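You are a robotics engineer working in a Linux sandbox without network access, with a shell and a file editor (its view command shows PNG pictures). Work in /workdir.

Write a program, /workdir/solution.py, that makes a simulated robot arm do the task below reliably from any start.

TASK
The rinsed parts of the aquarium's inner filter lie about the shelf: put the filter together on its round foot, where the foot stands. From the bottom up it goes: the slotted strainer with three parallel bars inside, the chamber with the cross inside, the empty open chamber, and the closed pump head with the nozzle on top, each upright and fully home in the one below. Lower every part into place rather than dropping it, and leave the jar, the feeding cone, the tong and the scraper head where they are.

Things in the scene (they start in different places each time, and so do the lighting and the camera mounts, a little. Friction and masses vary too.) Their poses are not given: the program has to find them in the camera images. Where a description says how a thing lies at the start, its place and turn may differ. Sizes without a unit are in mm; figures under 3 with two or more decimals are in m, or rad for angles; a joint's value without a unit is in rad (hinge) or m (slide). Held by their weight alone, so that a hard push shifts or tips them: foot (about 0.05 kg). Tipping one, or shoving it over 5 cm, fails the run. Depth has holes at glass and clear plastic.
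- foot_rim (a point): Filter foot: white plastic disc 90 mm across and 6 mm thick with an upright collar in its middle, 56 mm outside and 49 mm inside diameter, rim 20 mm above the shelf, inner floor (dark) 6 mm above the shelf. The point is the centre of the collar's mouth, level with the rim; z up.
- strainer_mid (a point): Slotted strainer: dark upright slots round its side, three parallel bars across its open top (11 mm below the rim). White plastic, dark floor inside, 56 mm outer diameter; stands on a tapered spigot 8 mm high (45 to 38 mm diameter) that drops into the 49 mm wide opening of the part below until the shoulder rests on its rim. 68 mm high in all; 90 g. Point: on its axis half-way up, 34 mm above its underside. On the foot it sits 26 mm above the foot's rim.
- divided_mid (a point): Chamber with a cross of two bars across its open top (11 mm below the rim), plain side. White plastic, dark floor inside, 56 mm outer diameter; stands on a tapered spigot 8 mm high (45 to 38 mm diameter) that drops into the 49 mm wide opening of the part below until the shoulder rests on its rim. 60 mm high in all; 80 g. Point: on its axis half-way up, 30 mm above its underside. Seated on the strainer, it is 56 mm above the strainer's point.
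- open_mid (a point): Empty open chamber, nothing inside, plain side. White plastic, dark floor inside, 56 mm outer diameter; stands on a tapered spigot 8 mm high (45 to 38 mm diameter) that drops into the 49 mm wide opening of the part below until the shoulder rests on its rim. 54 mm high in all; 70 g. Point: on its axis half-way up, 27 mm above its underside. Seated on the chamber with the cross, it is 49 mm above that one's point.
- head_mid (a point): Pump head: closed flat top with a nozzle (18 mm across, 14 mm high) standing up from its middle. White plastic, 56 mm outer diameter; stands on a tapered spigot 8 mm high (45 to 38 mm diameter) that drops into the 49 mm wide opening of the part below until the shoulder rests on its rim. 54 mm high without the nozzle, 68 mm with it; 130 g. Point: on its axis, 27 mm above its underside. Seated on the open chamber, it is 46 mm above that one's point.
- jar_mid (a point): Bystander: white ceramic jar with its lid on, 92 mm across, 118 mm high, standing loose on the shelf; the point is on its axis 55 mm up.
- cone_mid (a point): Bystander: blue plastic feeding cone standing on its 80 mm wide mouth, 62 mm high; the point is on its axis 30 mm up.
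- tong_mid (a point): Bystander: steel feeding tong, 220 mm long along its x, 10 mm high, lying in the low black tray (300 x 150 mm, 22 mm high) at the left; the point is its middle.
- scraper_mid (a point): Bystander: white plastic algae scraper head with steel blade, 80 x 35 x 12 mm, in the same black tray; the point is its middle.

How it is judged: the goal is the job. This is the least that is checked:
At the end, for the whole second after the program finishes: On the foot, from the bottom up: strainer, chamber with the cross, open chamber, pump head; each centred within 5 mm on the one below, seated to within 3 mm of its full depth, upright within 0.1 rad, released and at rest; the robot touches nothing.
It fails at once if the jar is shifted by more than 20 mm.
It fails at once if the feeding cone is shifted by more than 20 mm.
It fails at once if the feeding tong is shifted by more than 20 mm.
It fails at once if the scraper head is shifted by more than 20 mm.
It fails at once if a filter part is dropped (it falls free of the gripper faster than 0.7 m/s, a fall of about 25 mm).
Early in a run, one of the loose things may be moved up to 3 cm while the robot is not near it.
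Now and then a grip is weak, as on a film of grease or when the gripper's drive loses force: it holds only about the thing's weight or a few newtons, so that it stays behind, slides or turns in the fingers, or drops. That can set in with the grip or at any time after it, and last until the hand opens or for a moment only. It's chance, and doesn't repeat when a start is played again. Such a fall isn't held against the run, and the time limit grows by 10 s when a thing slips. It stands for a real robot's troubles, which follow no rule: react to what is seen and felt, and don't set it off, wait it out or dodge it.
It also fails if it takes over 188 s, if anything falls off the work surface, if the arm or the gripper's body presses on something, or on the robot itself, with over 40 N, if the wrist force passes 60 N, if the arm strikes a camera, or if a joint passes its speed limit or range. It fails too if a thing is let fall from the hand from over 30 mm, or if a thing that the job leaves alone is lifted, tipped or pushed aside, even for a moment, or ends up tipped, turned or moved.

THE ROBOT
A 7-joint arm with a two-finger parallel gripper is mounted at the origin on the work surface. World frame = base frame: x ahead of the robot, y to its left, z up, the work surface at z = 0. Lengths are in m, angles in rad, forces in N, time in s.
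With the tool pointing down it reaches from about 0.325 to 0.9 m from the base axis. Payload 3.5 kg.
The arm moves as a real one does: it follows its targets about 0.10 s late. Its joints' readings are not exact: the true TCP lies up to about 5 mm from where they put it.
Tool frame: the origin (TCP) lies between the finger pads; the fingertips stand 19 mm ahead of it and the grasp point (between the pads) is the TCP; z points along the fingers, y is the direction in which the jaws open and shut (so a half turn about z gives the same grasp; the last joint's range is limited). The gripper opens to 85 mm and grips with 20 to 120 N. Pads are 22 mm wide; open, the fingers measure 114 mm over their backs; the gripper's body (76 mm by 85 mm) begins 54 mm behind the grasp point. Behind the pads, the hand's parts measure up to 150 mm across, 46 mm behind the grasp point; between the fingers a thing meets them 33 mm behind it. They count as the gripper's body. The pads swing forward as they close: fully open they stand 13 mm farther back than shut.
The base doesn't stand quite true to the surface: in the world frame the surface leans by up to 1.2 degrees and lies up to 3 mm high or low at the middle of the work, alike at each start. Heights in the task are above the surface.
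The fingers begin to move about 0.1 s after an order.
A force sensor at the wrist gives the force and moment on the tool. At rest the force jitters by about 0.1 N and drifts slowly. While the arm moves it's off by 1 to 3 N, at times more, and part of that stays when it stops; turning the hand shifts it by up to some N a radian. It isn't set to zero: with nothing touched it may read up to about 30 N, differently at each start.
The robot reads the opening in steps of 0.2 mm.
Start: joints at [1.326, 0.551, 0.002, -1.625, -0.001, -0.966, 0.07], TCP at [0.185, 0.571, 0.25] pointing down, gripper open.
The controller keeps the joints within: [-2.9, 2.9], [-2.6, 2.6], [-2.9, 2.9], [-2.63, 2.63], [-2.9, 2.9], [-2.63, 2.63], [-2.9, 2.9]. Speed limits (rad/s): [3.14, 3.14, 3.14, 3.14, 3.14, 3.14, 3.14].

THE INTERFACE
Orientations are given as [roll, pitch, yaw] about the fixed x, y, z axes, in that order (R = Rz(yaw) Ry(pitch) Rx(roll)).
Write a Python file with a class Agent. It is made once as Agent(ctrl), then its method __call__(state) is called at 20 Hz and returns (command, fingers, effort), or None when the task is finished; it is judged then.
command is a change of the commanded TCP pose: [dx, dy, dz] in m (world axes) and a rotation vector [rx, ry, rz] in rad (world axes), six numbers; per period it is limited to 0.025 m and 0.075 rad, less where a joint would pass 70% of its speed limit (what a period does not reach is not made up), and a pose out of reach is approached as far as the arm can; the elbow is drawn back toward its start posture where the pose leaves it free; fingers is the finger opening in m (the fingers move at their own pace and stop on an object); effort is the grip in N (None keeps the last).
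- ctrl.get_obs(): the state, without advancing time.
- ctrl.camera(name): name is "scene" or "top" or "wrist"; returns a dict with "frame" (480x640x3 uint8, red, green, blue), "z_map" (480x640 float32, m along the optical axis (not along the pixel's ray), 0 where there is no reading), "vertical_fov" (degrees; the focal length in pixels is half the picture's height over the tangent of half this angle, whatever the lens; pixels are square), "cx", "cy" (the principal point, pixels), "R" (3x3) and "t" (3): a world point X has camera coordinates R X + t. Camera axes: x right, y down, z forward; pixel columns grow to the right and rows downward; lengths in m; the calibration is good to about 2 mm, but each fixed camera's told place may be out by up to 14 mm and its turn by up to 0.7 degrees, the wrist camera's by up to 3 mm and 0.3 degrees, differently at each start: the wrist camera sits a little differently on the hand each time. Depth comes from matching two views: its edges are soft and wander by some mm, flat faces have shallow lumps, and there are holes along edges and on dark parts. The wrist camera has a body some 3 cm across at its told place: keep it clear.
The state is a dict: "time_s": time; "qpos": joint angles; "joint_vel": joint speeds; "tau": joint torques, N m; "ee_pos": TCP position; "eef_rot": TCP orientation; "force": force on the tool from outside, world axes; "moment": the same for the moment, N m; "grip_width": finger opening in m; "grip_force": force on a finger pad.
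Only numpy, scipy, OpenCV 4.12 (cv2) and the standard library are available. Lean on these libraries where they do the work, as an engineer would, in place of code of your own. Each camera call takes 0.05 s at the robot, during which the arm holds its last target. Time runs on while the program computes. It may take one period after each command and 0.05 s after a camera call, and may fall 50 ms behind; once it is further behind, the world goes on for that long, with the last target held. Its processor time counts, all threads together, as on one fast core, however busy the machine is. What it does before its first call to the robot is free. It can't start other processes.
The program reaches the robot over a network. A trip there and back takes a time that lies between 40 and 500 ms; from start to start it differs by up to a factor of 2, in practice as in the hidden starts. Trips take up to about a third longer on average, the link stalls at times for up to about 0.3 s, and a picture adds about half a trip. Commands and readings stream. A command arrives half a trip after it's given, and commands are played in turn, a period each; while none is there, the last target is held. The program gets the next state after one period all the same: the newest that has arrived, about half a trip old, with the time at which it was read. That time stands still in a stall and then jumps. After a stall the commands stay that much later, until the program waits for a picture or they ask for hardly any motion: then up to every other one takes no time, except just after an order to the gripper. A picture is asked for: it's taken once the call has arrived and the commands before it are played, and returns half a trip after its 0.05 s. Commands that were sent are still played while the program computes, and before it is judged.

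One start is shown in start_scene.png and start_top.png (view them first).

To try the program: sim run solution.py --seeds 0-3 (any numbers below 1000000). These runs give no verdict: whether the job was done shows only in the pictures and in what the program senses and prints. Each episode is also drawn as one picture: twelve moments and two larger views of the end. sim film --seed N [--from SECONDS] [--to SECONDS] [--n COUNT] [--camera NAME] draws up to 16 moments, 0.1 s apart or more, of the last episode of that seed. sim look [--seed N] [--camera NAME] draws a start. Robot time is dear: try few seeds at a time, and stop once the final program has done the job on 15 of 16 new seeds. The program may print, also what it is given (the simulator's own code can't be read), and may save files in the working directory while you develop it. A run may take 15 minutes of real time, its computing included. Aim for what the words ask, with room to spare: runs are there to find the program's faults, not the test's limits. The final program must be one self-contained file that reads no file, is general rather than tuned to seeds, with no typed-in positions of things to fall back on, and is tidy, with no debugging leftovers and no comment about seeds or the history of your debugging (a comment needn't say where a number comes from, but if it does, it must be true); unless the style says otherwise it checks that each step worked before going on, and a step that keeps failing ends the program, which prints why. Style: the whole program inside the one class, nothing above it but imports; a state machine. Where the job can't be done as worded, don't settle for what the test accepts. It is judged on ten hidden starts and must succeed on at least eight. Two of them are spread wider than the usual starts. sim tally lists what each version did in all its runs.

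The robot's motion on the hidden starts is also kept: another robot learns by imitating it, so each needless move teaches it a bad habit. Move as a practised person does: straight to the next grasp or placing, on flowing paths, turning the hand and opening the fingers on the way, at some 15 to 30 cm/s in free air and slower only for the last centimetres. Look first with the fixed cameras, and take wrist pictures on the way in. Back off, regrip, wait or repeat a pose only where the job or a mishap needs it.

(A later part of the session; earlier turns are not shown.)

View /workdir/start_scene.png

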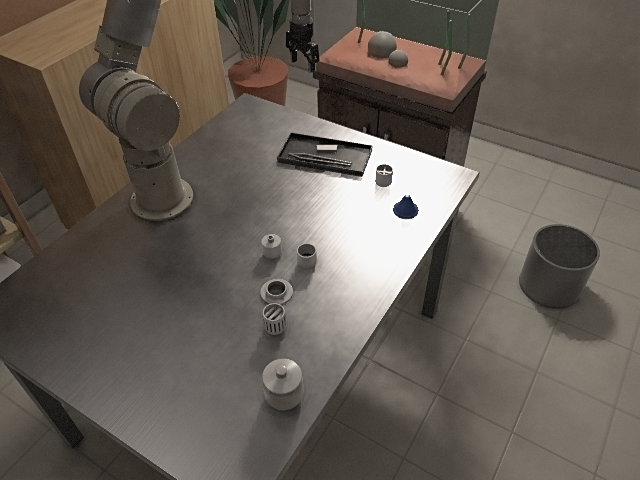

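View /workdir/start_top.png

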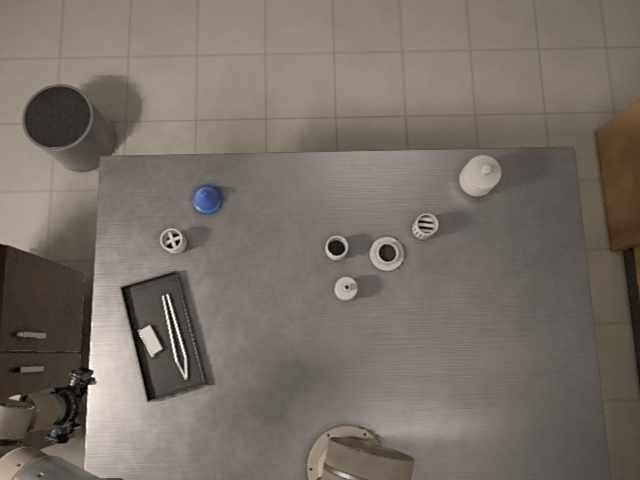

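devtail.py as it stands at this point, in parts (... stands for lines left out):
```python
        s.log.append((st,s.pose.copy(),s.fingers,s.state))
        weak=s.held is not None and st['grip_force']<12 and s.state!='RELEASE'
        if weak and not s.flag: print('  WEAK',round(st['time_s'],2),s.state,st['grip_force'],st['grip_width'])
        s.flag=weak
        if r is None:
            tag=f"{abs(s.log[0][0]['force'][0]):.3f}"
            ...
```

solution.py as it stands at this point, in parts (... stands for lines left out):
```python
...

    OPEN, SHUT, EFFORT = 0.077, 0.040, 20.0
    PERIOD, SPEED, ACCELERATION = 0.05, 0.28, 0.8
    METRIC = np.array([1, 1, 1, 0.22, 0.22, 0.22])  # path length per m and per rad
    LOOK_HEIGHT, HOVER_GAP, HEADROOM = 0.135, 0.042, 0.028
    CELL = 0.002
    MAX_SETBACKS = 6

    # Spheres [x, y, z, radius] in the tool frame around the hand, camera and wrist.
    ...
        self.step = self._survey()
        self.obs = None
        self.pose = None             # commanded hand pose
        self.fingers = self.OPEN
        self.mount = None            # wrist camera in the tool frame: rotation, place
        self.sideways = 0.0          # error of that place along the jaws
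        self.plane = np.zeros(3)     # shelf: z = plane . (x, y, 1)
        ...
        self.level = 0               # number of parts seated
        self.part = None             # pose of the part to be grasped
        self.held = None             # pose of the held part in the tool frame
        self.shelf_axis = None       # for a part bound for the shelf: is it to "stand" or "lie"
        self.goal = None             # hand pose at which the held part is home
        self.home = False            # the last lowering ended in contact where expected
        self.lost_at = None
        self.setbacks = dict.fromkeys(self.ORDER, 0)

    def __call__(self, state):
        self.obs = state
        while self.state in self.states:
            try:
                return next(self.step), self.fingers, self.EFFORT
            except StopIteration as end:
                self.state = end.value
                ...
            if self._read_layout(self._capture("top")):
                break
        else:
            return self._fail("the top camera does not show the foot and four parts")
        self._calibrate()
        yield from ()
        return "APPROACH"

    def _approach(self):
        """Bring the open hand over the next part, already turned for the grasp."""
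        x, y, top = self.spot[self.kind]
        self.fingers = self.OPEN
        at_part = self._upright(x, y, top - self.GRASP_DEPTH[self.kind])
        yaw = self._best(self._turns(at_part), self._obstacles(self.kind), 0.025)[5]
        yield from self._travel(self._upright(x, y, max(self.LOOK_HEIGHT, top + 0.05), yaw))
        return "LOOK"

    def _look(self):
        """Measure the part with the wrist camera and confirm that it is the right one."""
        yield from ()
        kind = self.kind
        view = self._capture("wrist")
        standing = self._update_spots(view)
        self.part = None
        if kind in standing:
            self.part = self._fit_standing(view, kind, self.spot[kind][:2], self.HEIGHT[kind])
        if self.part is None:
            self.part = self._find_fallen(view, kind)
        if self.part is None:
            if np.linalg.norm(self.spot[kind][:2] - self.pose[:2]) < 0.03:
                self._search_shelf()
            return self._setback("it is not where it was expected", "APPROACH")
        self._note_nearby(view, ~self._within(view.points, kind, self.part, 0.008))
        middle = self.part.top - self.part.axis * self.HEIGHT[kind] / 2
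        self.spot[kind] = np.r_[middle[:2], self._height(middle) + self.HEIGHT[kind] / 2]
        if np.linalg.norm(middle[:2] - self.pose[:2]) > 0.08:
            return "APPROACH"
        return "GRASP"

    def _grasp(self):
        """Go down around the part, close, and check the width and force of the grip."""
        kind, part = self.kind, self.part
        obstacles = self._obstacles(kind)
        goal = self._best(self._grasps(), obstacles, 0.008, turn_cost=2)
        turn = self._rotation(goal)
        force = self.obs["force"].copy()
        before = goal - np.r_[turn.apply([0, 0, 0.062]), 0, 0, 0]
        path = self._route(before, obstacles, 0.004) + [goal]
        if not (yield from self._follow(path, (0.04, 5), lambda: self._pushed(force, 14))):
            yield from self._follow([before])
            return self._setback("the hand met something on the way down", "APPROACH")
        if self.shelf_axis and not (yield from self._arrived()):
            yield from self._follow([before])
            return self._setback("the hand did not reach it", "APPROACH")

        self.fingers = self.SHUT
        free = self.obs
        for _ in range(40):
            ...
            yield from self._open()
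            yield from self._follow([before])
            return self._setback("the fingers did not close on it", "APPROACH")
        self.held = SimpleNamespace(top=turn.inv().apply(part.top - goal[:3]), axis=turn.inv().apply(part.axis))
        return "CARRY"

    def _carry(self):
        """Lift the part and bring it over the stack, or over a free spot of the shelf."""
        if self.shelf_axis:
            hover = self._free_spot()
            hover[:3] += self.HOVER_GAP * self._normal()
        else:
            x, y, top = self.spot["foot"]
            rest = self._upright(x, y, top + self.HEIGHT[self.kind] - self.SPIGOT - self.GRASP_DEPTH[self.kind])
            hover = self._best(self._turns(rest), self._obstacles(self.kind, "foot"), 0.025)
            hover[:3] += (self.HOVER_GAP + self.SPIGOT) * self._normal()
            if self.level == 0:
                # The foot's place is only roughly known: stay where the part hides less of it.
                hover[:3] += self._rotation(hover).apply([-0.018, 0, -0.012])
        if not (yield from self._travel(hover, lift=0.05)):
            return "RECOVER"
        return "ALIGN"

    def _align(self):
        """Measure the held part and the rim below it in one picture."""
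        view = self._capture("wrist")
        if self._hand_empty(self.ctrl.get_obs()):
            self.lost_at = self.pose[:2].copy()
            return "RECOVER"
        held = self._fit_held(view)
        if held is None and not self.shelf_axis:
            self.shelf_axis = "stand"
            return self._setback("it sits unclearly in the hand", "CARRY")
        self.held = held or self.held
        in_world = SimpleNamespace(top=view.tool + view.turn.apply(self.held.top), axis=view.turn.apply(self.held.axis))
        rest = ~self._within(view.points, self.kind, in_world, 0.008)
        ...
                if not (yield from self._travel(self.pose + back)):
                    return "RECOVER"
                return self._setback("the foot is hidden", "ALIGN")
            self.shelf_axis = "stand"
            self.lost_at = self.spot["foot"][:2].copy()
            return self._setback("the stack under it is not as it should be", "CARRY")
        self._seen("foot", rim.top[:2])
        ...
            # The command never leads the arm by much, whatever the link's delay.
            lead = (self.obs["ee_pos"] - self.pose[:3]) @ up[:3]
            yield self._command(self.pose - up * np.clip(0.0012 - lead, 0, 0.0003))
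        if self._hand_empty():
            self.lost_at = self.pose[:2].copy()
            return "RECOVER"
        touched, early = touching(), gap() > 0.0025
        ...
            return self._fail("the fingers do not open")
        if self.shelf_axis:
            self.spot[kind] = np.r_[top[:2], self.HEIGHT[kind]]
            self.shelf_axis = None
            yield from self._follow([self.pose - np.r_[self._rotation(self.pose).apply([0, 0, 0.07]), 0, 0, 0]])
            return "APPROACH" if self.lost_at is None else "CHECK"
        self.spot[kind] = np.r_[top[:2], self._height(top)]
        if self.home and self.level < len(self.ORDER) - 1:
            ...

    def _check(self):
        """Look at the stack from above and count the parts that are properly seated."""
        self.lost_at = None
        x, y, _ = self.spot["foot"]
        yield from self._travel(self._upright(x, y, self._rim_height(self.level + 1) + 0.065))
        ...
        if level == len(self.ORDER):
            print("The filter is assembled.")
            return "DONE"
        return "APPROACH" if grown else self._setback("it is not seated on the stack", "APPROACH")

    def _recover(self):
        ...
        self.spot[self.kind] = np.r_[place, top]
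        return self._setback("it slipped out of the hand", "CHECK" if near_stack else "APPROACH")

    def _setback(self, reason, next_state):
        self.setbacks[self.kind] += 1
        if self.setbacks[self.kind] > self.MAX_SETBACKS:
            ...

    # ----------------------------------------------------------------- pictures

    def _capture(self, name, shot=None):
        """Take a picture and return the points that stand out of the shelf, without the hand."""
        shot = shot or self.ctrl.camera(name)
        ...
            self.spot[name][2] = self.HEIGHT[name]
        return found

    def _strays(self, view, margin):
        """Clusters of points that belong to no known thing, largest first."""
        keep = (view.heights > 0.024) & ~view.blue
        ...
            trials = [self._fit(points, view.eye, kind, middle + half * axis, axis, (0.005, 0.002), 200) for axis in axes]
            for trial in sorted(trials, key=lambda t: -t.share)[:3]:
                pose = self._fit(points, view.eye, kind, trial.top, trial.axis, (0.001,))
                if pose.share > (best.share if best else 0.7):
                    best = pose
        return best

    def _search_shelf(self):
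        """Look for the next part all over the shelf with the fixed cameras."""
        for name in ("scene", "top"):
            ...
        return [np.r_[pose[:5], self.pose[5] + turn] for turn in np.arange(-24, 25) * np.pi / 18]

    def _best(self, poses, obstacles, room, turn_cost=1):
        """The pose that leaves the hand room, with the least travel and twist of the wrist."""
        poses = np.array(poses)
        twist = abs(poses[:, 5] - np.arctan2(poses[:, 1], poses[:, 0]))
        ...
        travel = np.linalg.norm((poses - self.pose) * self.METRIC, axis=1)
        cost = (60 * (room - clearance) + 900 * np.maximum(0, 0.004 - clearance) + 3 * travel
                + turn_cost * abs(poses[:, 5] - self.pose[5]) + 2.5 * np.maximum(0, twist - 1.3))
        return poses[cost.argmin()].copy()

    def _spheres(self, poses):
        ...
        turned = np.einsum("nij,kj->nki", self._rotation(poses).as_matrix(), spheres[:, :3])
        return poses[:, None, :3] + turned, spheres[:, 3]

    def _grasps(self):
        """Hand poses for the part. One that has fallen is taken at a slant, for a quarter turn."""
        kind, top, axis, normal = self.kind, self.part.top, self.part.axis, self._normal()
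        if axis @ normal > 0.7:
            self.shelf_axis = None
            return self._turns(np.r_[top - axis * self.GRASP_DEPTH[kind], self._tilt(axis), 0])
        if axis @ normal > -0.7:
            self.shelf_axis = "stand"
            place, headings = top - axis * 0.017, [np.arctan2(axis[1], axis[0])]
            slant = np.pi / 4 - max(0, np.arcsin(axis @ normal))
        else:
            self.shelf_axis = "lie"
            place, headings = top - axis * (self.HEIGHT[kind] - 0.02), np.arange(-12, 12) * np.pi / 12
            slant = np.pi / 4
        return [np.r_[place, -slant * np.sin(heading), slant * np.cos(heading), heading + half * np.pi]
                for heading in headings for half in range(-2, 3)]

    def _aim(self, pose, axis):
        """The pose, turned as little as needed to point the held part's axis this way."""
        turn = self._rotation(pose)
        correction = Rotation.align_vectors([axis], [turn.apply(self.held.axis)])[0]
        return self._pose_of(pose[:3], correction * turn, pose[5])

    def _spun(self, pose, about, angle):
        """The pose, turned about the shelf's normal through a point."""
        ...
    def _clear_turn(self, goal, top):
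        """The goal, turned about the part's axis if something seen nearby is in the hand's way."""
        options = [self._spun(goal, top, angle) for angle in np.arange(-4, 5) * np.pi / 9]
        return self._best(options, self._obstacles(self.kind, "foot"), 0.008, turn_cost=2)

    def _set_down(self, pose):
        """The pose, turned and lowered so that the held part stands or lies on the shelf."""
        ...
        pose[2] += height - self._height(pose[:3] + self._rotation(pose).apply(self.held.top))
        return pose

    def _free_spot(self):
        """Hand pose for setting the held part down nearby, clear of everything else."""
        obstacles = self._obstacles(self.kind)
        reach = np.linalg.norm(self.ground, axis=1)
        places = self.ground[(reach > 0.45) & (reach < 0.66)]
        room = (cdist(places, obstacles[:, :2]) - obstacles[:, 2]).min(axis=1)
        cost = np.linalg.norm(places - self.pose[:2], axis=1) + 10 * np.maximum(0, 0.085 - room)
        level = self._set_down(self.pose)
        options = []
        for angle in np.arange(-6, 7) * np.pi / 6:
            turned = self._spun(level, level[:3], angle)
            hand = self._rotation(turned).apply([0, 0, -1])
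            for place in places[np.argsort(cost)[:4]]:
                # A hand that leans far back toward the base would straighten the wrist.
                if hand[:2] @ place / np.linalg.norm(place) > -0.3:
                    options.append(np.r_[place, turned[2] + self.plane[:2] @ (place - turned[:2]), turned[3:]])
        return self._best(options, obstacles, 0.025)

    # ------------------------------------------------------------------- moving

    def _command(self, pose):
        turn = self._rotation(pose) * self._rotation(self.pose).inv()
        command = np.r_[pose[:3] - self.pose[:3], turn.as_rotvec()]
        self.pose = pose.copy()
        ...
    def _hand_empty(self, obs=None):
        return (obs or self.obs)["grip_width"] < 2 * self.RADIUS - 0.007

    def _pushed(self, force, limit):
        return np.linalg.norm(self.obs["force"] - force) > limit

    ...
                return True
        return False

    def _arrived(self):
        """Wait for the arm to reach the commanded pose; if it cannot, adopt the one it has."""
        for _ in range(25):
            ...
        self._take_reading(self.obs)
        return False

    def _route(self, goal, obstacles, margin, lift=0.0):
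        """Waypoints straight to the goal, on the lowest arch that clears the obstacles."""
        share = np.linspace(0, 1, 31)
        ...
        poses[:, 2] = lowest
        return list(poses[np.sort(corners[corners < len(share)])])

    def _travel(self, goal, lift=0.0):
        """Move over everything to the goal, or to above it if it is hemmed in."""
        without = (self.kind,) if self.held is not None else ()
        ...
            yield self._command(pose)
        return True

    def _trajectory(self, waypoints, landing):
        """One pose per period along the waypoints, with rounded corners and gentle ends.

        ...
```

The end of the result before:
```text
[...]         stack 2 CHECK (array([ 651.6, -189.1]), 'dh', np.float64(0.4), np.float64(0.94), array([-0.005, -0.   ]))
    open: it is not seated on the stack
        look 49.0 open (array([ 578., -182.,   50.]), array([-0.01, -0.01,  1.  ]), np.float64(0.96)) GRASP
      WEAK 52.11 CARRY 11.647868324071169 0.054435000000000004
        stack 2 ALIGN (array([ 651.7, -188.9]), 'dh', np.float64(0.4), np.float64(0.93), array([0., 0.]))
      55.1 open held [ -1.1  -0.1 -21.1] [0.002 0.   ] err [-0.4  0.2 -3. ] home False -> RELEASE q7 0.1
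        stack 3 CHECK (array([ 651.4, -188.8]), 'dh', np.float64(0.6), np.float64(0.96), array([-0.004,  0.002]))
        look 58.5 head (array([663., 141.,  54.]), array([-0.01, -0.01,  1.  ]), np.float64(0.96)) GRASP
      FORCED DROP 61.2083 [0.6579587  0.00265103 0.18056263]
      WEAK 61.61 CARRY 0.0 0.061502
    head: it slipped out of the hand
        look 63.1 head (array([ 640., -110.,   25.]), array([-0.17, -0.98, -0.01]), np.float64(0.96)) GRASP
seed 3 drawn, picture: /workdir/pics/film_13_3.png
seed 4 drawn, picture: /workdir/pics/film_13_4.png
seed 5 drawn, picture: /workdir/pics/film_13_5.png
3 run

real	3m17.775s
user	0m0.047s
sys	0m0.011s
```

```bash
cd /workdir; sim film --seed 5 --from 61 --to 65.6 --n 12; ls data
```

View /workdir/pics/film_13_5.png

```text
picture: /workdir/pics/part_0_5.png
p2_1.662.pkl
r_0.411.pkl
r_1.662.pkl
r_12.493.pkl
r_5.057.pkl
r_5.520.pkl
start0.pkl
start1.pkl
start2.pkl
start3.pkl
start4.pkl
start5.pkl
```

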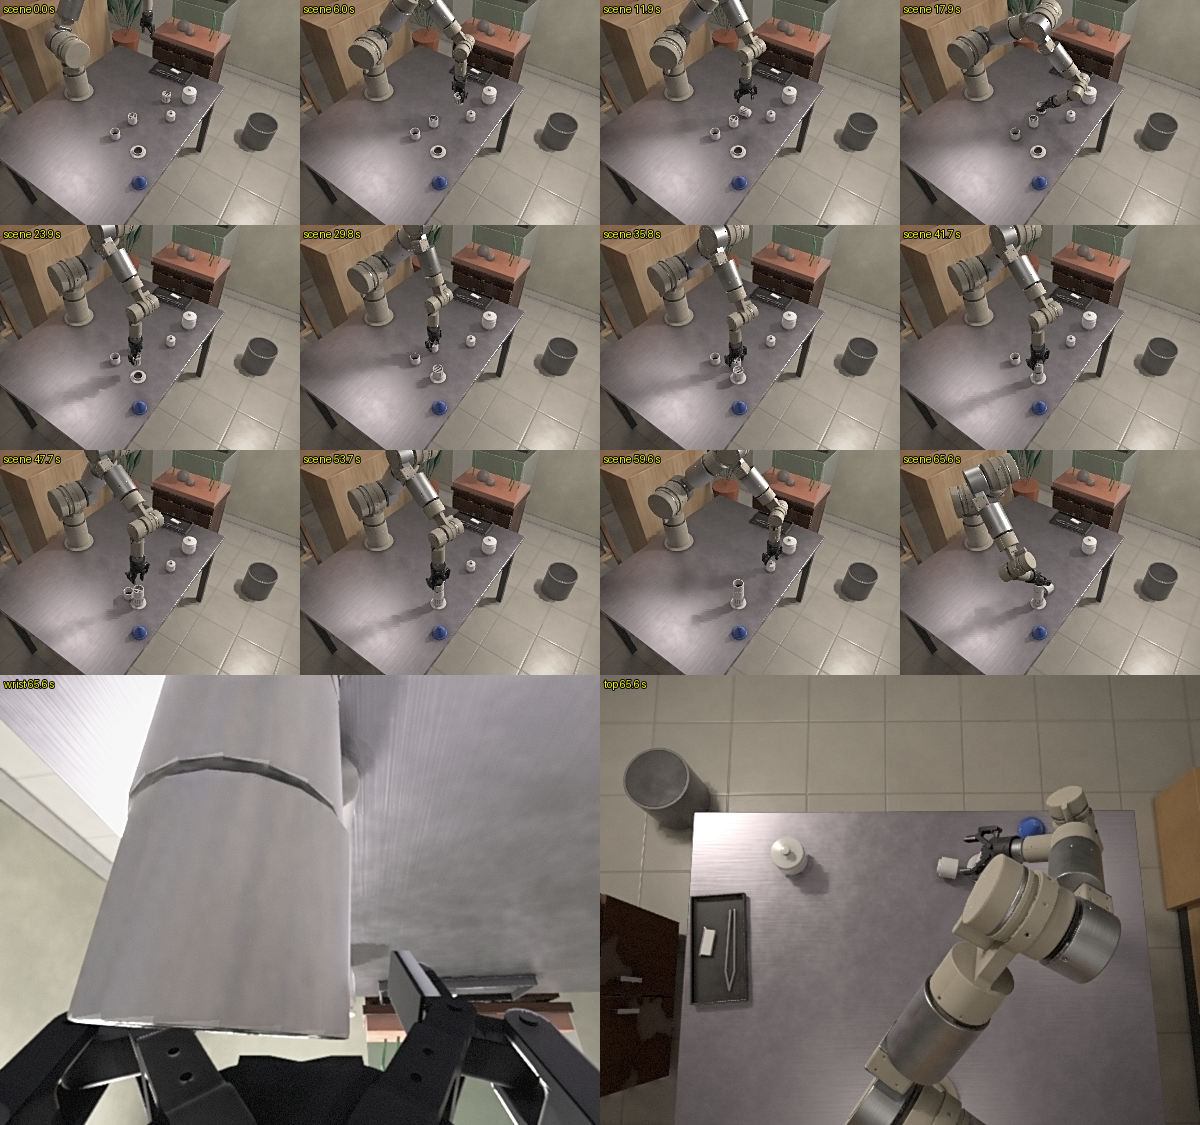

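```bash
cd /workdir; python3 - <<'E'
s=open('solution.py').read()
def rep(a,b,n=1):
    global s
    assert s.count(a)==n,(s.count(a),a)
    s=s.replace(a,b)
def block(start,end,new):
    global s
    i=s.index(start);j=s.index(end,i);s=s[:i]+new+s[j:]
rep("[1, 1, 1, 0.22, 0.22, 0.22]","[1, 1, 1, 0.4, 0.4, 0.22]")
rep("MAX_SETBACKS = 6","MAX_SETBACKS = 8")
rep('''        self.lost_at = None
        self.setbacks''','''        self.gripped_at = None       # where the fingers last felt the part
        self.stack_in_doubt = False
        self.setbacks''')
rep('''        self.obs = state
''','''        self.obs = state
        if self.held is not None and not self._hand_empty():
            self.gripped_at = state["ee_pos"][:2].copy()
''')
rep('''                break
        else:
            return self._fail("the top camera does not show the foot and four parts")
        self._calibrate()
        yield from ()
        return "APPROACH"
''','''                self._calibrate()
                return "APPROACH"
            yield np.zeros(6)
        return self._fail("the top camera does not show the foot and four parts")
''')
rep("self._obstacles(self.kind), 0.025)[5]","self._obstacles(self.kind), 0.025)[0][5]")
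block("    def _look(self):","        self.fingers = self.SHUT",'''    def _look(self):
        """Measure the part with the wrist camera and confirm that it is the right one."""
        kind = self.kind
        view = yield from self._snapshot()
        self.part = self._locate(view)
        if self.part is None:
            if np.linalg.norm(self.spot[kind][:2] - self.pose[:2]) < 0.03:
                self._search_shelf()
            return self._setback("it is not where it was expected", "APPROACH")
        return "GRASP" if np.linalg.norm(self.spot[kind][:2] - self.pose[:2]) < 0.08 else "APPROACH"

    def _grasp(self):
        """Go down around the part, close, and check the width and force of the grip."""
        part, obstacles = self.part, self._obstacles(self.kind)
        for self.shelf_axis, poses in self._grasps():
            goal, clearance = self._best(poses, obstacles, 0.008, turn_cost=2)
            if clearance > 0.001:
                break
        else:
            return self._setback("the hand has no room to take it", "LOOK")
        turn = self._rotation(goal)
        before = goal - np.r_[turn.apply([0, 0, 0.062]), 0, 0, 0]
        path = self._route(before, obstacles, 0.012 if self.shelf_axis else 0.004)
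        if self.shelf_axis:
            # A slanted hand is near the arm's limits: make sure it is in line before going in.
            yield from self._follow(path)
            if not (yield from self._arrived()):
                yield from self._follow([before])
                if not (yield from self._arrived()):
                    return self._setback("the hand does not reach it", "APPROACH")
            path = [before]
        force = self.obs["force"].copy()
        if not (yield from self._follow(path + [goal], (0.04, 5), lambda: self._pushed(force, 14))):
            yield from self._follow([before])
            return self._setback("the hand met something on the way down", "APPROACH")

''')
block("    def _carry(self):","        held = self._fit_held(view)",'''    def _carry(self):
        """Lift the part and bring it over the stack, or over a free spot of the shelf."""
        start, up = self.pose[:3].copy(), self._normal()
        if self.shelf_axis:
            hover = self._free_spot()
            hover[:3] += self.HOVER_GAP * up
        else:
            x, y, top = self.spot["foot"]
            rest = self._upright(x, y, top + self.HEIGHT[self.kind] - self.SPIGOT - self.GRASP_DEPTH[self.kind])
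            hover = self._best(self._turns(rest), self._obstacles(self.kind, "foot"), 0.025)[0]
            hover[:3] += (self.HOVER_GAP + self.SPIGOT) * up
            if self.level == 0:
                # The foot's place is only roughly known: stay where the part hides less of it.
                hover[:3] += self._rotation(hover).apply([-0.018, 0, -0.012])

        def slipping():
            return (self._grip_weak() and not self.shelf_axis and np.linalg.norm(self.pose[:3] - start) > 0.035
                    and np.linalg.norm(self.pose[:3] - hover[:3]) > 0.06)

        lift = max(0, self.part.top[2] - self.GRASP_DEPTH[self.kind] + 0.055 - start[2])
        return "ALIGN" if (yield from self._travel(hover, lift, slipping)) else "RECOVER"

    def _align(self):
        """Measure the held part and the rim below it in one picture."""
        view = yield from self._snapshot()
        if self._hand_empty(self.ctrl.get_obs()):
            return "RECOVER"
''')
rep('''            self.shelf_axis = "stand"
            self.lost_at = self.spot["foot"][:2].copy()
''','''            self.shelf_axis, self.stack_in_doubt = "stand", True
''')
rep('''        if self._hand_empty():
            self.lost_at = self.pose[:2].copy()
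''','''        if self._hand_empty():
''')
rep('''"APPROACH" if self.lost_at is None else "CHECK"''','''"CHECK" if self.stack_in_doubt else "APPROACH"''')
rep('''        self.lost_at = None
        x, y, _''','''        self.stack_in_doubt = False
        x, y, _''')
rep('''        view = self._capture("wrist")
        self._note_nearby(view)
''','''        view = yield from self._snapshot()
        self._note_nearby(view)
''')
block('''        return "APPROACH" if grown else''',"    def _setback(",'''        if grown:
            return "APPROACH"
        self._locate(view)
        return self._setback("it is not seated on the stack", "APPROACH")

    def _recover(self):
        """The grip gave way: put the part down if it is still there, or else look for it."""
        if not self._hand_empty(self.ctrl.get_obs()):
            yield from self._arrived(self._hand_empty)
            if not self._hand_empty():
                self.shelf_axis = self.shelf_axis or ("stand" if self._grip_weak() else None)
                return self._setback("the grip weakened", "CARRY")
        self.held, self.shelf_axis, self.fingers = None, None, self.OPEN
        lifted = np.linalg.norm(self.gripped_at - self.spot[self.kind][:2]) > 0.015
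        distance = np.linalg.norm(self.gripped_at - self.spot["foot"][:2])
        top = self._rim_height(self.level + 1) if distance < 0.06 else self.HEIGHT[self.kind]
        self.spot[self.kind] = np.r_[self.gripped_at, top]
        in_doubt = self.stack_in_doubt or distance < 0.06 or (lifted and distance < 0.1 and self.level > 0)
        return self._setback("it slipped out of the hand", "CHECK" if in_doubt else "APPROACH")

''')
rep('''    def _capture(self, name, shot=None):''','''    def _snapshot(self):
        """A wrist picture, taken again from rest if the arm is not where it was sent."""
        view = self._capture("wrist")
        if not self._is_at(view.tool, view.turn, 0.009):
            yield from self._arrived()
            view = self._capture("wrist")
        return view

    def _capture(self, name, shot=None):''')
rep('''    def _strays(self''','''    def _locate(self, view):
        """Pose of the next part, however it stands or lies; its spot is updated."""
        kind, pose = self.kind, None
        if kind in self._update_spots(view):
            pose = self._fit_standing(view, kind, self.spot[kind][:2], self.HEIGHT[kind])
        pose = pose or self._find_fallen(view, kind)
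        if pose:
            self._note_nearby(view, ~self._within(view.points, kind, pose, 0.008))
            middle = pose.top - pose.axis * self.HEIGHT[kind] / 2
            self.spot[kind] = np.r_[middle[:2], self._height(middle) + self.HEIGHT[kind] / 2]
        return pose

    def _strays(self''')
rep('''                if pose.share > (best.share if best else 0.7):
                    best = pose
        return best

    def _search''','''                pose.score = pose.share - 0.3 * np.linalg.norm(pose.top[:2] - self.spot[kind][:2])
                if pose.share > 0.7 and self._supported(kind, pose) and (not best or pose.score > best.score):
                    best = pose
        return best

    def _supported(self, kind, pose):
        """Whether a part in this pose would rest on the shelf, the tray or the stack."""
        radius, z = self._profile(kind).reshape(-1, 2).T
        rise = pose.axis @ self._normal()
        lowest = self._height(pose.top) + np.min(z * rise - radius * np.sqrt(max(0, 1 - rise ** 2)))
        on_stack = np.linalg.norm(pose.top[:2] - self.spot["foot"][:2]) < 0.06
        return lowest > -0.004 and (lowest < 0.012 or on_stack)

    def _search''')
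rep('''        """The pose that leaves the hand room, with the least travel and twist of the wrist."""''',
'''        """The pose that gives the hand room for the least travel and twist, and its clearance."""''')
rep("return poses[cost.argmin()].copy()","return poses[cost.argmin()].copy(), clearance[cost.argmin()]")
rep("0.008, turn_cost=2)\n\n    def _set_down","0.008, turn_cost=2)[0]\n\n    def _set_down")
block("    def _grasps(self):","    def _aim(",'''    def _grasps(self):
        """Ways to take the part, best first: how it is then to be put on the shelf, and hand poses.

        A fallen part is taken at a slant and given a quarter turn. If there is no room
        for that, it is first moved into the open as it lies.
        """
        top, axis, height = self.part.top, self.part.axis, self.HEIGHT[self.kind]
        rise, heading = axis @ self._normal(), np.arctan2(axis[1], axis[0])

        def slanted(depth, headings, slants):
            return [np.r_[top - axis * depth, -slant * np.sin(toward), slant * np.cos(toward), toward + half * np.pi]
                    for toward in headings for slant in slants for half in range(-2, 3)]

        if rise > 0.7:
            return [(None, self._turns(np.r_[top - axis * depth, self._tilt(axis), 0]))
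                    for depth in (self.GRASP_DEPTH[self.kind], 0.008)]
        if rise < -0.7:
            return [("lie", slanted(height - 0.02, np.arange(-12, 12) * np.pi / 12, [np.pi / 4]))]
        return [("stand", slanted(0.017, [heading], [np.pi / 4 - max(0, np.arcsin(rise))])),
                ("lie", slanted(height / 2, [heading], [0])),
                ("lie", slanted(height * 0.6, [heading], [-0.3, -0.6]) + slanted(height * 0.4, [heading], [0.3]))]

''')
block("    def _free_spot(self):","    # ------------------------------------------------------------------- moving",'''    def _free_spot(self):
        """Hand pose for setting the held part down nearby, clear of everything else."""
        obstacles = self._obstacles(self.kind)
        level = self._set_down(self.pose)
        reach = np.linalg.norm(self.ground, axis=1)
        places = np.vstack([self.ground[(reach > 0.42) & (reach < 0.66)], self.spot[self.kind][:2]])
        slanted = self.shelf_axis == "lie" or np.linalg.norm(level[3:5]) > 0.3
        needed = np.where(obstacles[:, 3] > 0.085, 0.2, 0.085) if slanted else 0.055
        crowding = (needed + obstacles[:, 2] - cdist(places, obstacles[:, :2])).max(axis=1)
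        cost = np.linalg.norm(places - self.pose[:2], axis=1) + 10 * np.maximum(0, crowding)
        cost[-1] += 1.0 * slanted - 0.03
        options = []
        for angle in np.arange(-6, 7) * np.pi / 6:
            turned = self._spun(level, level[:3], angle)
            hand = self._rotation(turned).apply([0, 0, -1])
            for place in places[np.argsort(cost)[:4 if slanted else 1]]:
                # A hand that leans far back toward the base would straighten the wrist.
                if hand[:2] @ place / np.linalg.norm(place) > -0.3:
                    options.append(np.r_[place, turned[2] + self.plane[:2] @ (place - turned[:2]), turned[3:]])
        return self._best(options, obstacles, 0.025)[0]

''')
rep('''    def _pushed(''','''    def _grip_weak(self):
        return self.obs["grip_force"] < 0.45 * self.EFFORT

    def _pushed(''')
block("    def _arrived(self):","    def _route(",'''    def _is_at(self, place, turn, tolerance):
        return (np.linalg.norm(place - self.pose[:3]) < tolerance
                and (turn * self._rotation(self.pose).inv()).magnitude() < 8 * tolerance)

    def _arrived(self, stop=None):
        """Wait for the arm to reach the commanded pose; if it cannot, adopt the one it has."""
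        for _ in range(25):
            yield np.zeros(6)
            if stop and stop():
                return False
            if self._is_at(self.obs["ee_pos"], Rotation.from_euler("xyz", self.obs["eef_rot"]), 0.004):
                return True
        self._take_reading(self.obs)
        return False

''')
block("    def _travel(self","    def _trajectory(",'''    def _travel(self, goal, lift=0.0, stop=None):
        """Move over everything to the goal, or to above it if it is hemmed in."""
        without = (self.kind,) if self.held is not None else ()
        return (yield from self._follow(self._route(goal, self._obstacles(*without), 0.035, lift), stop=stop))

    def _follow(self, waypoints, landing=None, stop=None):
        """Follow the waypoints. False if stop() said so or the held part was lost on the way."""
        poses = self._trajectory(np.array([self.pose, *waypoints]), landing)
        for i, pose in enumerate(poses):
            if (stop and stop()) or (self.held is not None and self._hand_empty()):
                if i > 0 and not landing:  # in free air, brake along the path
                    for ahead in np.cumsum([0.8, 0.6, 0.4, 0.2]):
                        yield self._command(np.array([np.interp(i - 1 + ahead, range(len(poses)), c) for c in poses.T]))
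                return False
            yield self._command(pose)
        return True

''')
rep('''        self.fingers = self.OPEN
        at_part''','''        self.fingers, self.shelf_axis = self.OPEN, None
        at_part''')
rep('''            self.shelf_axis = None
            yield from''','''            yield from''')
rep('''        self.held = SimpleNamespace(top=turn.inv()''','''        self.gripped_at = self.pose[:2].copy()
        self.held = SimpleNamespace(top=turn.inv()''')
rep("lift = max(0, self.part.top[2] - self.GRASP_DEPTH[self.kind] + 0.055 - start[2])","lift = max(0, self.lift_to - start[2])")
rep("self.gripped_at = self.pose[:2].copy()\n","self.gripped_at, self.lift_to = self.pose[:2].copy(), self.pose[2] + 0.055\n")
rep('''        self.stack_in_doubt = False
        self.setbacks''','''        self.lift_to = 0.0           # height to which it is lifted straight up
        self.stack_in_doubt = False
        self.setbacks''')
open('solution.py','w').write(s)
E
grep -n lost_at solution.py
sed -i 's/^        s.flag=weak/        s.flag=weak\n        if s.held is not None and weak: s.wk.append(round(st["grip_force"],1))\n        elif s.wk: print("   forces",s.wk[:6],len(s.wk)); s.wk=[]/; s/s.flag=None/s.flag=None; s.wk=[]/' devtail.py
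cat solution.py devtail.py > dev.py; time sim run dev.py --seeds 10-17 | grep -v "drawn"
```

```text
seed 10: ran (41.14 s, 0.29 s of it while the program computed)
  peaks (forces smoothed over 0.04 s; joint_speed as a share of its limit): {'wrist_N': 27.06, 'joint_speed': 0.23}
  printed:
      WEAK 6.58 CARRY 11.250863338427735 0.054435000000000004
       forces [11.3, 7.5, 5.9, 5.8, 5.7] 5
    strainer: the grip weakened
        stack 0 ALIGN (array([452.5,  14. ]), 'dh', np.float64(0.6), np.float64(0.94), array([0., 0.]))
      10.8 strainer held [  1.2   0.  -19.5] [-0.007  0.005] err [-0.3  0.1 -0.9] home True -> RELEASE q7 -1.1
        stack 1 ALIGN (array([452.3,  13.5]), 'dh', np.float64(-0.1), np.float64(0.83), array([0., 0.]))
      18.3 cross held [ -0.3  -0.1 -22. ] [ 0.004 -0.   ] err [-0.2  0.  -0.2] home True -> RELEASE q7 -1.1
        stack 2 ALIGN (array([451.5,  13.5]), 'dh', np.float64(0.1), np.float64(0.9), array([0., 0.]))
      26.8 open held [  0.4  -0.1 -20.9] [ 0.004 -0.001] err [ 0.   0.2 -0.1] home True -> RELEASE q7 -0.8
      WEAK 31.58 CARRY 7.775611425022362 0.055963
    head: it slipped out of the hand
       forces [7.8, 5.4, 2.6, 3.1, 3.6, 4.9] 9
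        stack 3 ALIGN (array([451.4,  13.4]), 'dh', np.float64(0.2), np.float64(0.93), array([0., 0.]))
      38.1 head held [ -0.4  -0.  -16.6] [-0.001  0.002] err [-0.2 -0.2 -0.2] home True -> RELEASE q7 -0.7
        stack 4 CHECK (array([451. ,  13.1]), 'dh', np.float64(0.3), np.float64(0.95), array([-0.001, -0.002]))
    The filter is assembled.
    APP0.0 GRA4.3 CAR6.3 REC6.8 CAR7.2 LOW8.6 REL10.8 APP11.3 GRA13.0 CAR15.0 LOW16.4 REL18.3 APP18.7 GRA21.0 CAR22.8 LOW24.8 REL26.8 APP27.2 GRA29.5 CAR31.3 REC31.9 APP32.0 GRA32.5 CAR34.3 LOW36.3 REL38.1 CHE38.5 DON39.2
    tag 3.535 DONE
seed 11: ran (41.38 s, 0.17 s of it while the program computed)
  peaks (forces smoothed over 0.04 s; joint_speed as a share of its limit): {'wrist_N': 12.71, 'joint_speed': 0.31}
  printed:
        stack 0 ALIGN (array([ 377. , -407.8]), 'dh', np.float64(0.6), np.float64(0.94), array([0., 0.]))
      9.8 strainer held [ -1.   -0.1 -20.9] [-0.004  0.004] err [-0.6 -0.1 -0.6] home True -> RELEASE q7 -1.4
        stack 1 ALIGN (array([ 376.2, -406.8]), 'dh', np.float64(-0.1), np.float64(0.8), array([-0., -0.]))
      18.6 cross held [ -0.1  -0.1 -21.5] [ 0.002 -0.001] err [ 0.1  0.  -0.1] home True -> RELEASE q7 -0.3
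        stack 2 ALIGN (array([ 376.3, -407.7]), 'dh', np.float64(0.2), np.float64(0.92), array([-0., -0.]))
      28.9 open held [ -0.1  -0.1 -20.5] [0.003 0.001] err [-0.3 -0.5 -0.2] home True -> RELEASE q7 -0.3
        stack 3 ALIGN (array([ 376. , -408.7]), 'dh', np.float64(0.2), np.float64(0.93), array([0., 0.]))
      38.1 head held [  0.3  -0.1 -12.9] [ 0.01  -0.004] err [ 0.  -0.4 -0.1] home True -> RELEASE q7 -0.3
        stack 4 CHECK (array([ 375.7, -410. ]), 'dh', np.float64(0.2), np.float64(0.96), array([-0.   , -0.003]))
    The filter is assembled.
    APP0.0 GRA3.6 CAR5.5 LOW7.5 REL9.8 APP10.2 GRA12.6 CAR14.5 LOW16.7 REL18.6 APP19.0 GRA22.3 CAR24.1 LOW27.0 REL28.9 APP29.3 GRA32.0 CAR33.8 LOW36.3 REL38.1 CHE38.5 DON39.4
    tag 8.397 DONE
seed 12: ran (35.88 s, 0.33 s of it while the program computed)
  peaks (forces smoothed over 0.04 s; joint_speed as a share of its limit): {'wrist_N': 11.01, 'joint_speed': 0.25}
  printed:
        stack 0 ALIGN (array([580.9, 276.9]), 'dh', np.float64(0.6), np.float64(0.93), array([-0., -0.]))
      10.3 strainer held [ -0.6   0.  -20.8] [-0.004  0.003] err [-0.2  0.1 -1.2] home True -> RELEASE q7 -0.4
        stack 1 ALIGN (array([581. , 276.8]), 'dh', np.float64(-0.3), np.float64(0.81), array([0., 0.]))
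      16.9 cross held [ -0.2  -0.1 -21.3] [0.    0.001] err [ 0.   0.2 -0.4] home True -> RELEASE q7 -0.4
        stack 2 ALIGN (array([581.3, 276.9]), 'dh', np.float64(-0.2), np.float64(0.91), array([-0., -0.]))
      24.8 open held [ -0.2  -0.1 -19.8] [0.004 0.   ] err [-0.4  0.4 -0.2] home True -> RELEASE q7 -0.4
        stack 3 ALIGN (array([581., 277.]), 'dh', np.float64(-0.2), np.float64(0.93), array([-0., -0.]))
      32.8 head held [ -0.5  -0.1 -16.6] [0.    0.001] err [ 0.1 -0.2 -0.5] home True -> RELEASE q7 -0.4
        stack 4 CHECK (array([581.2, 276.8]), 'dh', np.float64(-0.3), np.float64(0.96), array([-0.001, -0.002]))
    The filter is assembled.
    APP0.0 GRA4.0 CAR5.7 LOW8.1 REL10.3 APP10.7 GRA11.8 CAR13.8 LOW14.9 REL16.9 APP17.3 GRA19.4 CAR21.0 LOW23.2 REL24.8 APP25.1 GRA27.1 CAR28.7 LOW30.7 REL32.8 CHE33.3 DON34.0
    tag 4.215 DONE
seed 13: ran (38.76 s, 0.1 s of it while the program computed)
  peaks (forces smoothed over 0.04 s; joint_speed as a share of its limit): {'wrist_N': 11.0, 'joint_speed': 0.19}
  printed:
        stack 0 ALIGN (array([ 533.4, -352.6]), 'dh', np.float64(0.7), np.float64(0.93), array([0., 0.]))
      9.8 strainer held [ -0.9  -0.  -21.3] [-0.004  0.001] err [-0.  -0.9 -0.7] home True -> RELEASE q7 -1.3
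        stack 1 ALIGN (array([ 533.9, -354.2]), 'dh', np.float64(0.1), np.float64(0.85), array([0., 0.]))
      17.5 cross held [ -0.3  -0.1 -21.5] [ 0.001 -0.001] err [-0.2 -0.1  0.1] home True -> RELEASE q7 -1.3
        stack 2 ALIGN (array([ 534.2, -354.9]), 'dh', np.float64(0.2), np.float64(0.92), array([0., 0.]))
      27.7 open held [ -0.9   0.  -20.2] [-0.001  0.001] err [-0.5 -0.5 -0.1] home True -> RELEASE q7 -1.2
        stack 3 ALIGN (array([ 534. , -356.2]), 'dh', np.float64(0.3), np.float64(0.92), array([-0., -0.]))
      35.8 head held [ -0.9   0.  -16.8] [-0.004 -0.001] err [-0.6 -0.3  0.1] home True -> RELEASE q7 -1.2
        stack 4 CHECK (array([ 533.3, -357. ]), 'dh', np.float64(0.4), np.float64(0.96), array([-0.001, -0.002]))
    The filter is assembled.
    APP0.0 GRA2.9 CAR4.7 LOW7.5 REL9.8 APP10.2 GRA12.1 CAR13.9 LOW15.7 REL17.5 APP17.9 GRA20.8 CAR22.8 LOW25.7 REL27.7 APP28.1 GRA30.1 CAR32.0 LOW34.0 REL35.8 CHE36.2 DON36.9
    tag 2.554 DONE
seed 14: ran (37.58 s, 0.23 s of it while the program computed)
  peaks (forces smoothed over 0.04 s; joint_speed as a share of its limit): {'wrist_N': 14.76, 'joint_speed': 0.22}
  printed:
        stack 0 ALIGN (array([542.9,  46.7]), 'dh', np.float64(0.7), np.float64(0.93), array([-0., -0.]))
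      9.7 strainer held [ -0.8   0.1 -21.1] [-0.003  0.003] err [-0.2 -0.  -1.1] home True -> RELEASE q7 -0.8
        stack 1 ALIGN (array([542.7,  46.2]), 'dh', np.float64(0.0), np.float64(0.83), array([0., 0.]))
      18.4 cross held [ -0.5  -0.  -21.3] [ 0.003 -0.   ] err [-0.1 -0.3 -0.3] home True -> RELEASE q7 -0.8
        stack 2 ALIGN (array([542.1,  46.4]), 'dh', np.float64(0.0), np.float64(0.9), array([0., 0.]))
      26.9 open held [  0.    0.1 -20.9] [0.003 0.003] err [-0.2  0.2 -0.1] home True -> RELEASE q7 -0.3
        stack 3 ALIGN (array([542. ,  46.6]), 'dh', np.float64(0.1), np.float64(0.91), array([0., 0.]))
      34.6 head held [ -0.9   0.1 -16.3] [-0.001  0.004] err [-0.1 -0.4 -0.1] home True -> RELEASE q7 -0.3
        stack 4 CHECK (array([541.7,  45.9]), 'dh', np.float64(0.1), np.float64(0.96), array([ 0.005, -0.002]))
    The filter is assembled.
    APP0.0 GRA4.1 CAR5.9 LOW7.4 REL9.7 APP10.1 GRA12.6 CAR14.5 LOW16.6 REL18.4 APP18.8 GRA21.1 CAR22.8 LOW25.0 REL26.9 APP27.3 GRA29.3 CAR31.1 LOW32.9 REL34.6 CHE35.0 DON35.7
    tag 6.926 DONE
seed 15: ran (35.53 s, 0.19 s of it while the program computed)
  peaks (forces smoothed over 0.04 s; joint_speed as a share of its limit): {'wrist_N': 17.23, 'joint_speed': 0.25}
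  printed:
        stack 0 ALIGN (array([420.2,   4.5]), 'dh', np.float64(0.4), np.float64(0.92), array([ 0., -0.]))
      10.3 strainer held [ -0.5  -0.1 -21.5] [-0.007  0.003] err [-0.5  0.1 -0.3] home True -> RELEASE q7 -0.9
        stack 1 ALIGN (array([419.9,   3.9]), 'dh', np.float64(0.1), np.float64(0.83), array([0., 0.]))
      17.3 cross held [ -0.1  -0.1 -22. ] [-0.001 -0.   ] err [-0.  -0.3  0.2] home True -> RELEASE q7 -0.8
        stack 2 ALIGN (array([419.9,   3.1]), 'dh', np.float64(0.4), np.float64(0.9), array([-0., -0.]))
      24.9 open held [  0.4  -0.  -20.9] [0.    0.003] err [-0.2  0.4  0.1] home True -> RELEASE q7 -0.7
        stack 3 ALIGN (array([419.6,   2.9]), 'dh', np.float64(0.6), np.float64(0.91), array([-0., -0.]))
      32.7 head held [  0.   -0.2 -17.3] [-0.004  0.002] err [-0.1  0.   0.2] home True -> RELEASE q7 -0.7
        stack 4 CHECK (array([419.2,   2.1]), 'dh', np.float64(0.9), np.float64(0.96), array([-0.002, -0.003]))
    The filter is assembled.
    APP0.0 GRA4.6 CAR6.3 LOW8.2 REL10.3 APP10.7 GRA12.3 CAR14.0 LOW15.6 REL17.3 APP17.7 GRA19.6 CAR21.4 LOW23.2 REL24.9 APP25.3 GRA27.3 CAR29.1 LOW31.0 REL32.7 CHE33.0 DON33.7
    tag 2.561 DONE
seed 16: ran (36.1 s, 0.17 s of it while the program computed)
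  peaks (forces smoothed over 0.04 s; joint_speed as a share of its limit): {'wrist_N': 13.92, 'joint_speed': 0.23}
  printed:
        stack 0 ALIGN (array([497.8,  -7.1]), 'dh', np.float64(0.7), np.float64(0.95), array([-0., -0.]))
      10.6 strainer held [ -0.3  -0.  -20.8] [-0.001  0.003] err [-0.2  0.1 -1.3] home True -> RELEASE q7 -0.8
        stack 1 ALIGN (array([497.9,  -7.9]), 'dh', np.float64(-0.1), np.float64(0.84), array([-0., -0.]))
      18.2 cross held [ -0.3  -0.  -21.1] [0.003 0.001] err [-0.1 -0.1 -0.6] home True -> RELEASE q7 -0.8
        stack 2 ALIGN (array([499.5,  -7. ]), 'dh', np.float64(-0.2), np.float64(0.93), array([0., 0.]))
      25.6 open held [ -0.3   0.1 -20.2] [0.001 0.002] err [-0.3 -0.3 -0.4] home True -> RELEASE q7 -0.7
        stack 3 ALIGN (array([499.3,  -8. ]), 'dh', np.float64(-0.3), np.float64(0.9), array([0., 0.]))
      33.1 head held [  0.4  -0.  -16.5] [-0.003  0.001] err [-0.3  0.1 -0.5] home True -> RELEASE q7 -0.7
        stack 4 CHECK (array([498.8,  -8.4]), 'dh', np.float64(-0.4), np.float64(0.97), array([-0.001, -0.002]))
    The filter is assembled.
    APP0.0 GRA4.7 CAR6.5 LOW8.1 REL10.6 APP11.0 GRA12.6 CAR14.5 LOW16.0 REL18.2 APP18.7 GRA20.2 CAR22.1 LOW23.6 REL25.6 APP26.0 GRA27.6 CAR29.5 LOW31.1 REL33.1 CHE33.5 DON34.2
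    tag 6.096 DONE
seed 17: ran (40.82 s, 0.08 s of it while the program computed)
  peaks (forces smoothed over 0.04 s; joint_speed as a share of its limit): {'wrist_N': 11.47, 'joint_speed': 0.24}
  printed:
        stack 0 ALIGN (array([690.9, 154.9]), 'dh', np.float64(0.6), np.float64(0.92), array([-0., -0.]))
      11.4 strainer held [ -0.1  -0.  -20.6] [-0.005 -0.   ] err [-0.1  0.1 -1.1] home True -> RELEASE q7 -0.8
        stack 1 ALIGN (array([691.6, 154.2]), 'dh', np.float64(-0.2), np.float64(0.83), array([-0., -0.]))
      19.4 cross held [ -0.8  -0.1 -21.5] [ 0.002 -0.004] err [ 0.2 -0.5 -0.3] home True -> RELEASE q7 -0.8
      WEAK 24.26 CARRY 10.431257179006934 0.056727
        stack 2 ALIGN (array([692.3, 153.2]), 'dh', np.float64(-0.2), np.float64(0.92), array([0., 0.]))
      28.6 open held [ -0.7   0.  -18.1] [-0.006  0.   ] err [-0.5 -0.2 -3.4] home False -> RELEASE q7 -0.6
       forces [10.4, 10.0, 9.0, 10.6, 10.5, 10.5] 79
        stack 3 CHECK (array([692. , 152.7]), 'dh', np.float64(-0.3), np.float64(0.96), array([-0.   , -0.002]))
        stack 3 ALIGN (array([691.7, 152.4]), 'dh', np.float64(-0.2), np.float64(0.92), array([-0., -0.]))
      38.0 head held [  0.2  -0.  -16.2] [-0.003 -0.   ] err [ 0.2 -0.4 -0.5] home True -> RELEASE q7 -0.6
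        stack 4 CHECK (array([692.1, 151.6]), 'dh', np.float64(-0.4), np.float64(0.95), array([-0.001, -0.002]))
    The filter is assembled.
    APP0.0 GRA4.7 CAR6.6 LOW9.2 REL11.4 APP11.8 GRA13.7 CAR15.5 LOW17.4 REL19.4 APP19.8 GRA22.2 CAR24.0 LOW26.0 REL28.6 CHE29.0 APP29.9 GRA32.1 CAR33.8 LOW35.9 REL38.0 CHE38.4 DON39.0
    tag 14.157 DONE
8 run

real	3m59.829s
user	0m0.051s
sys	0m0.017s
```

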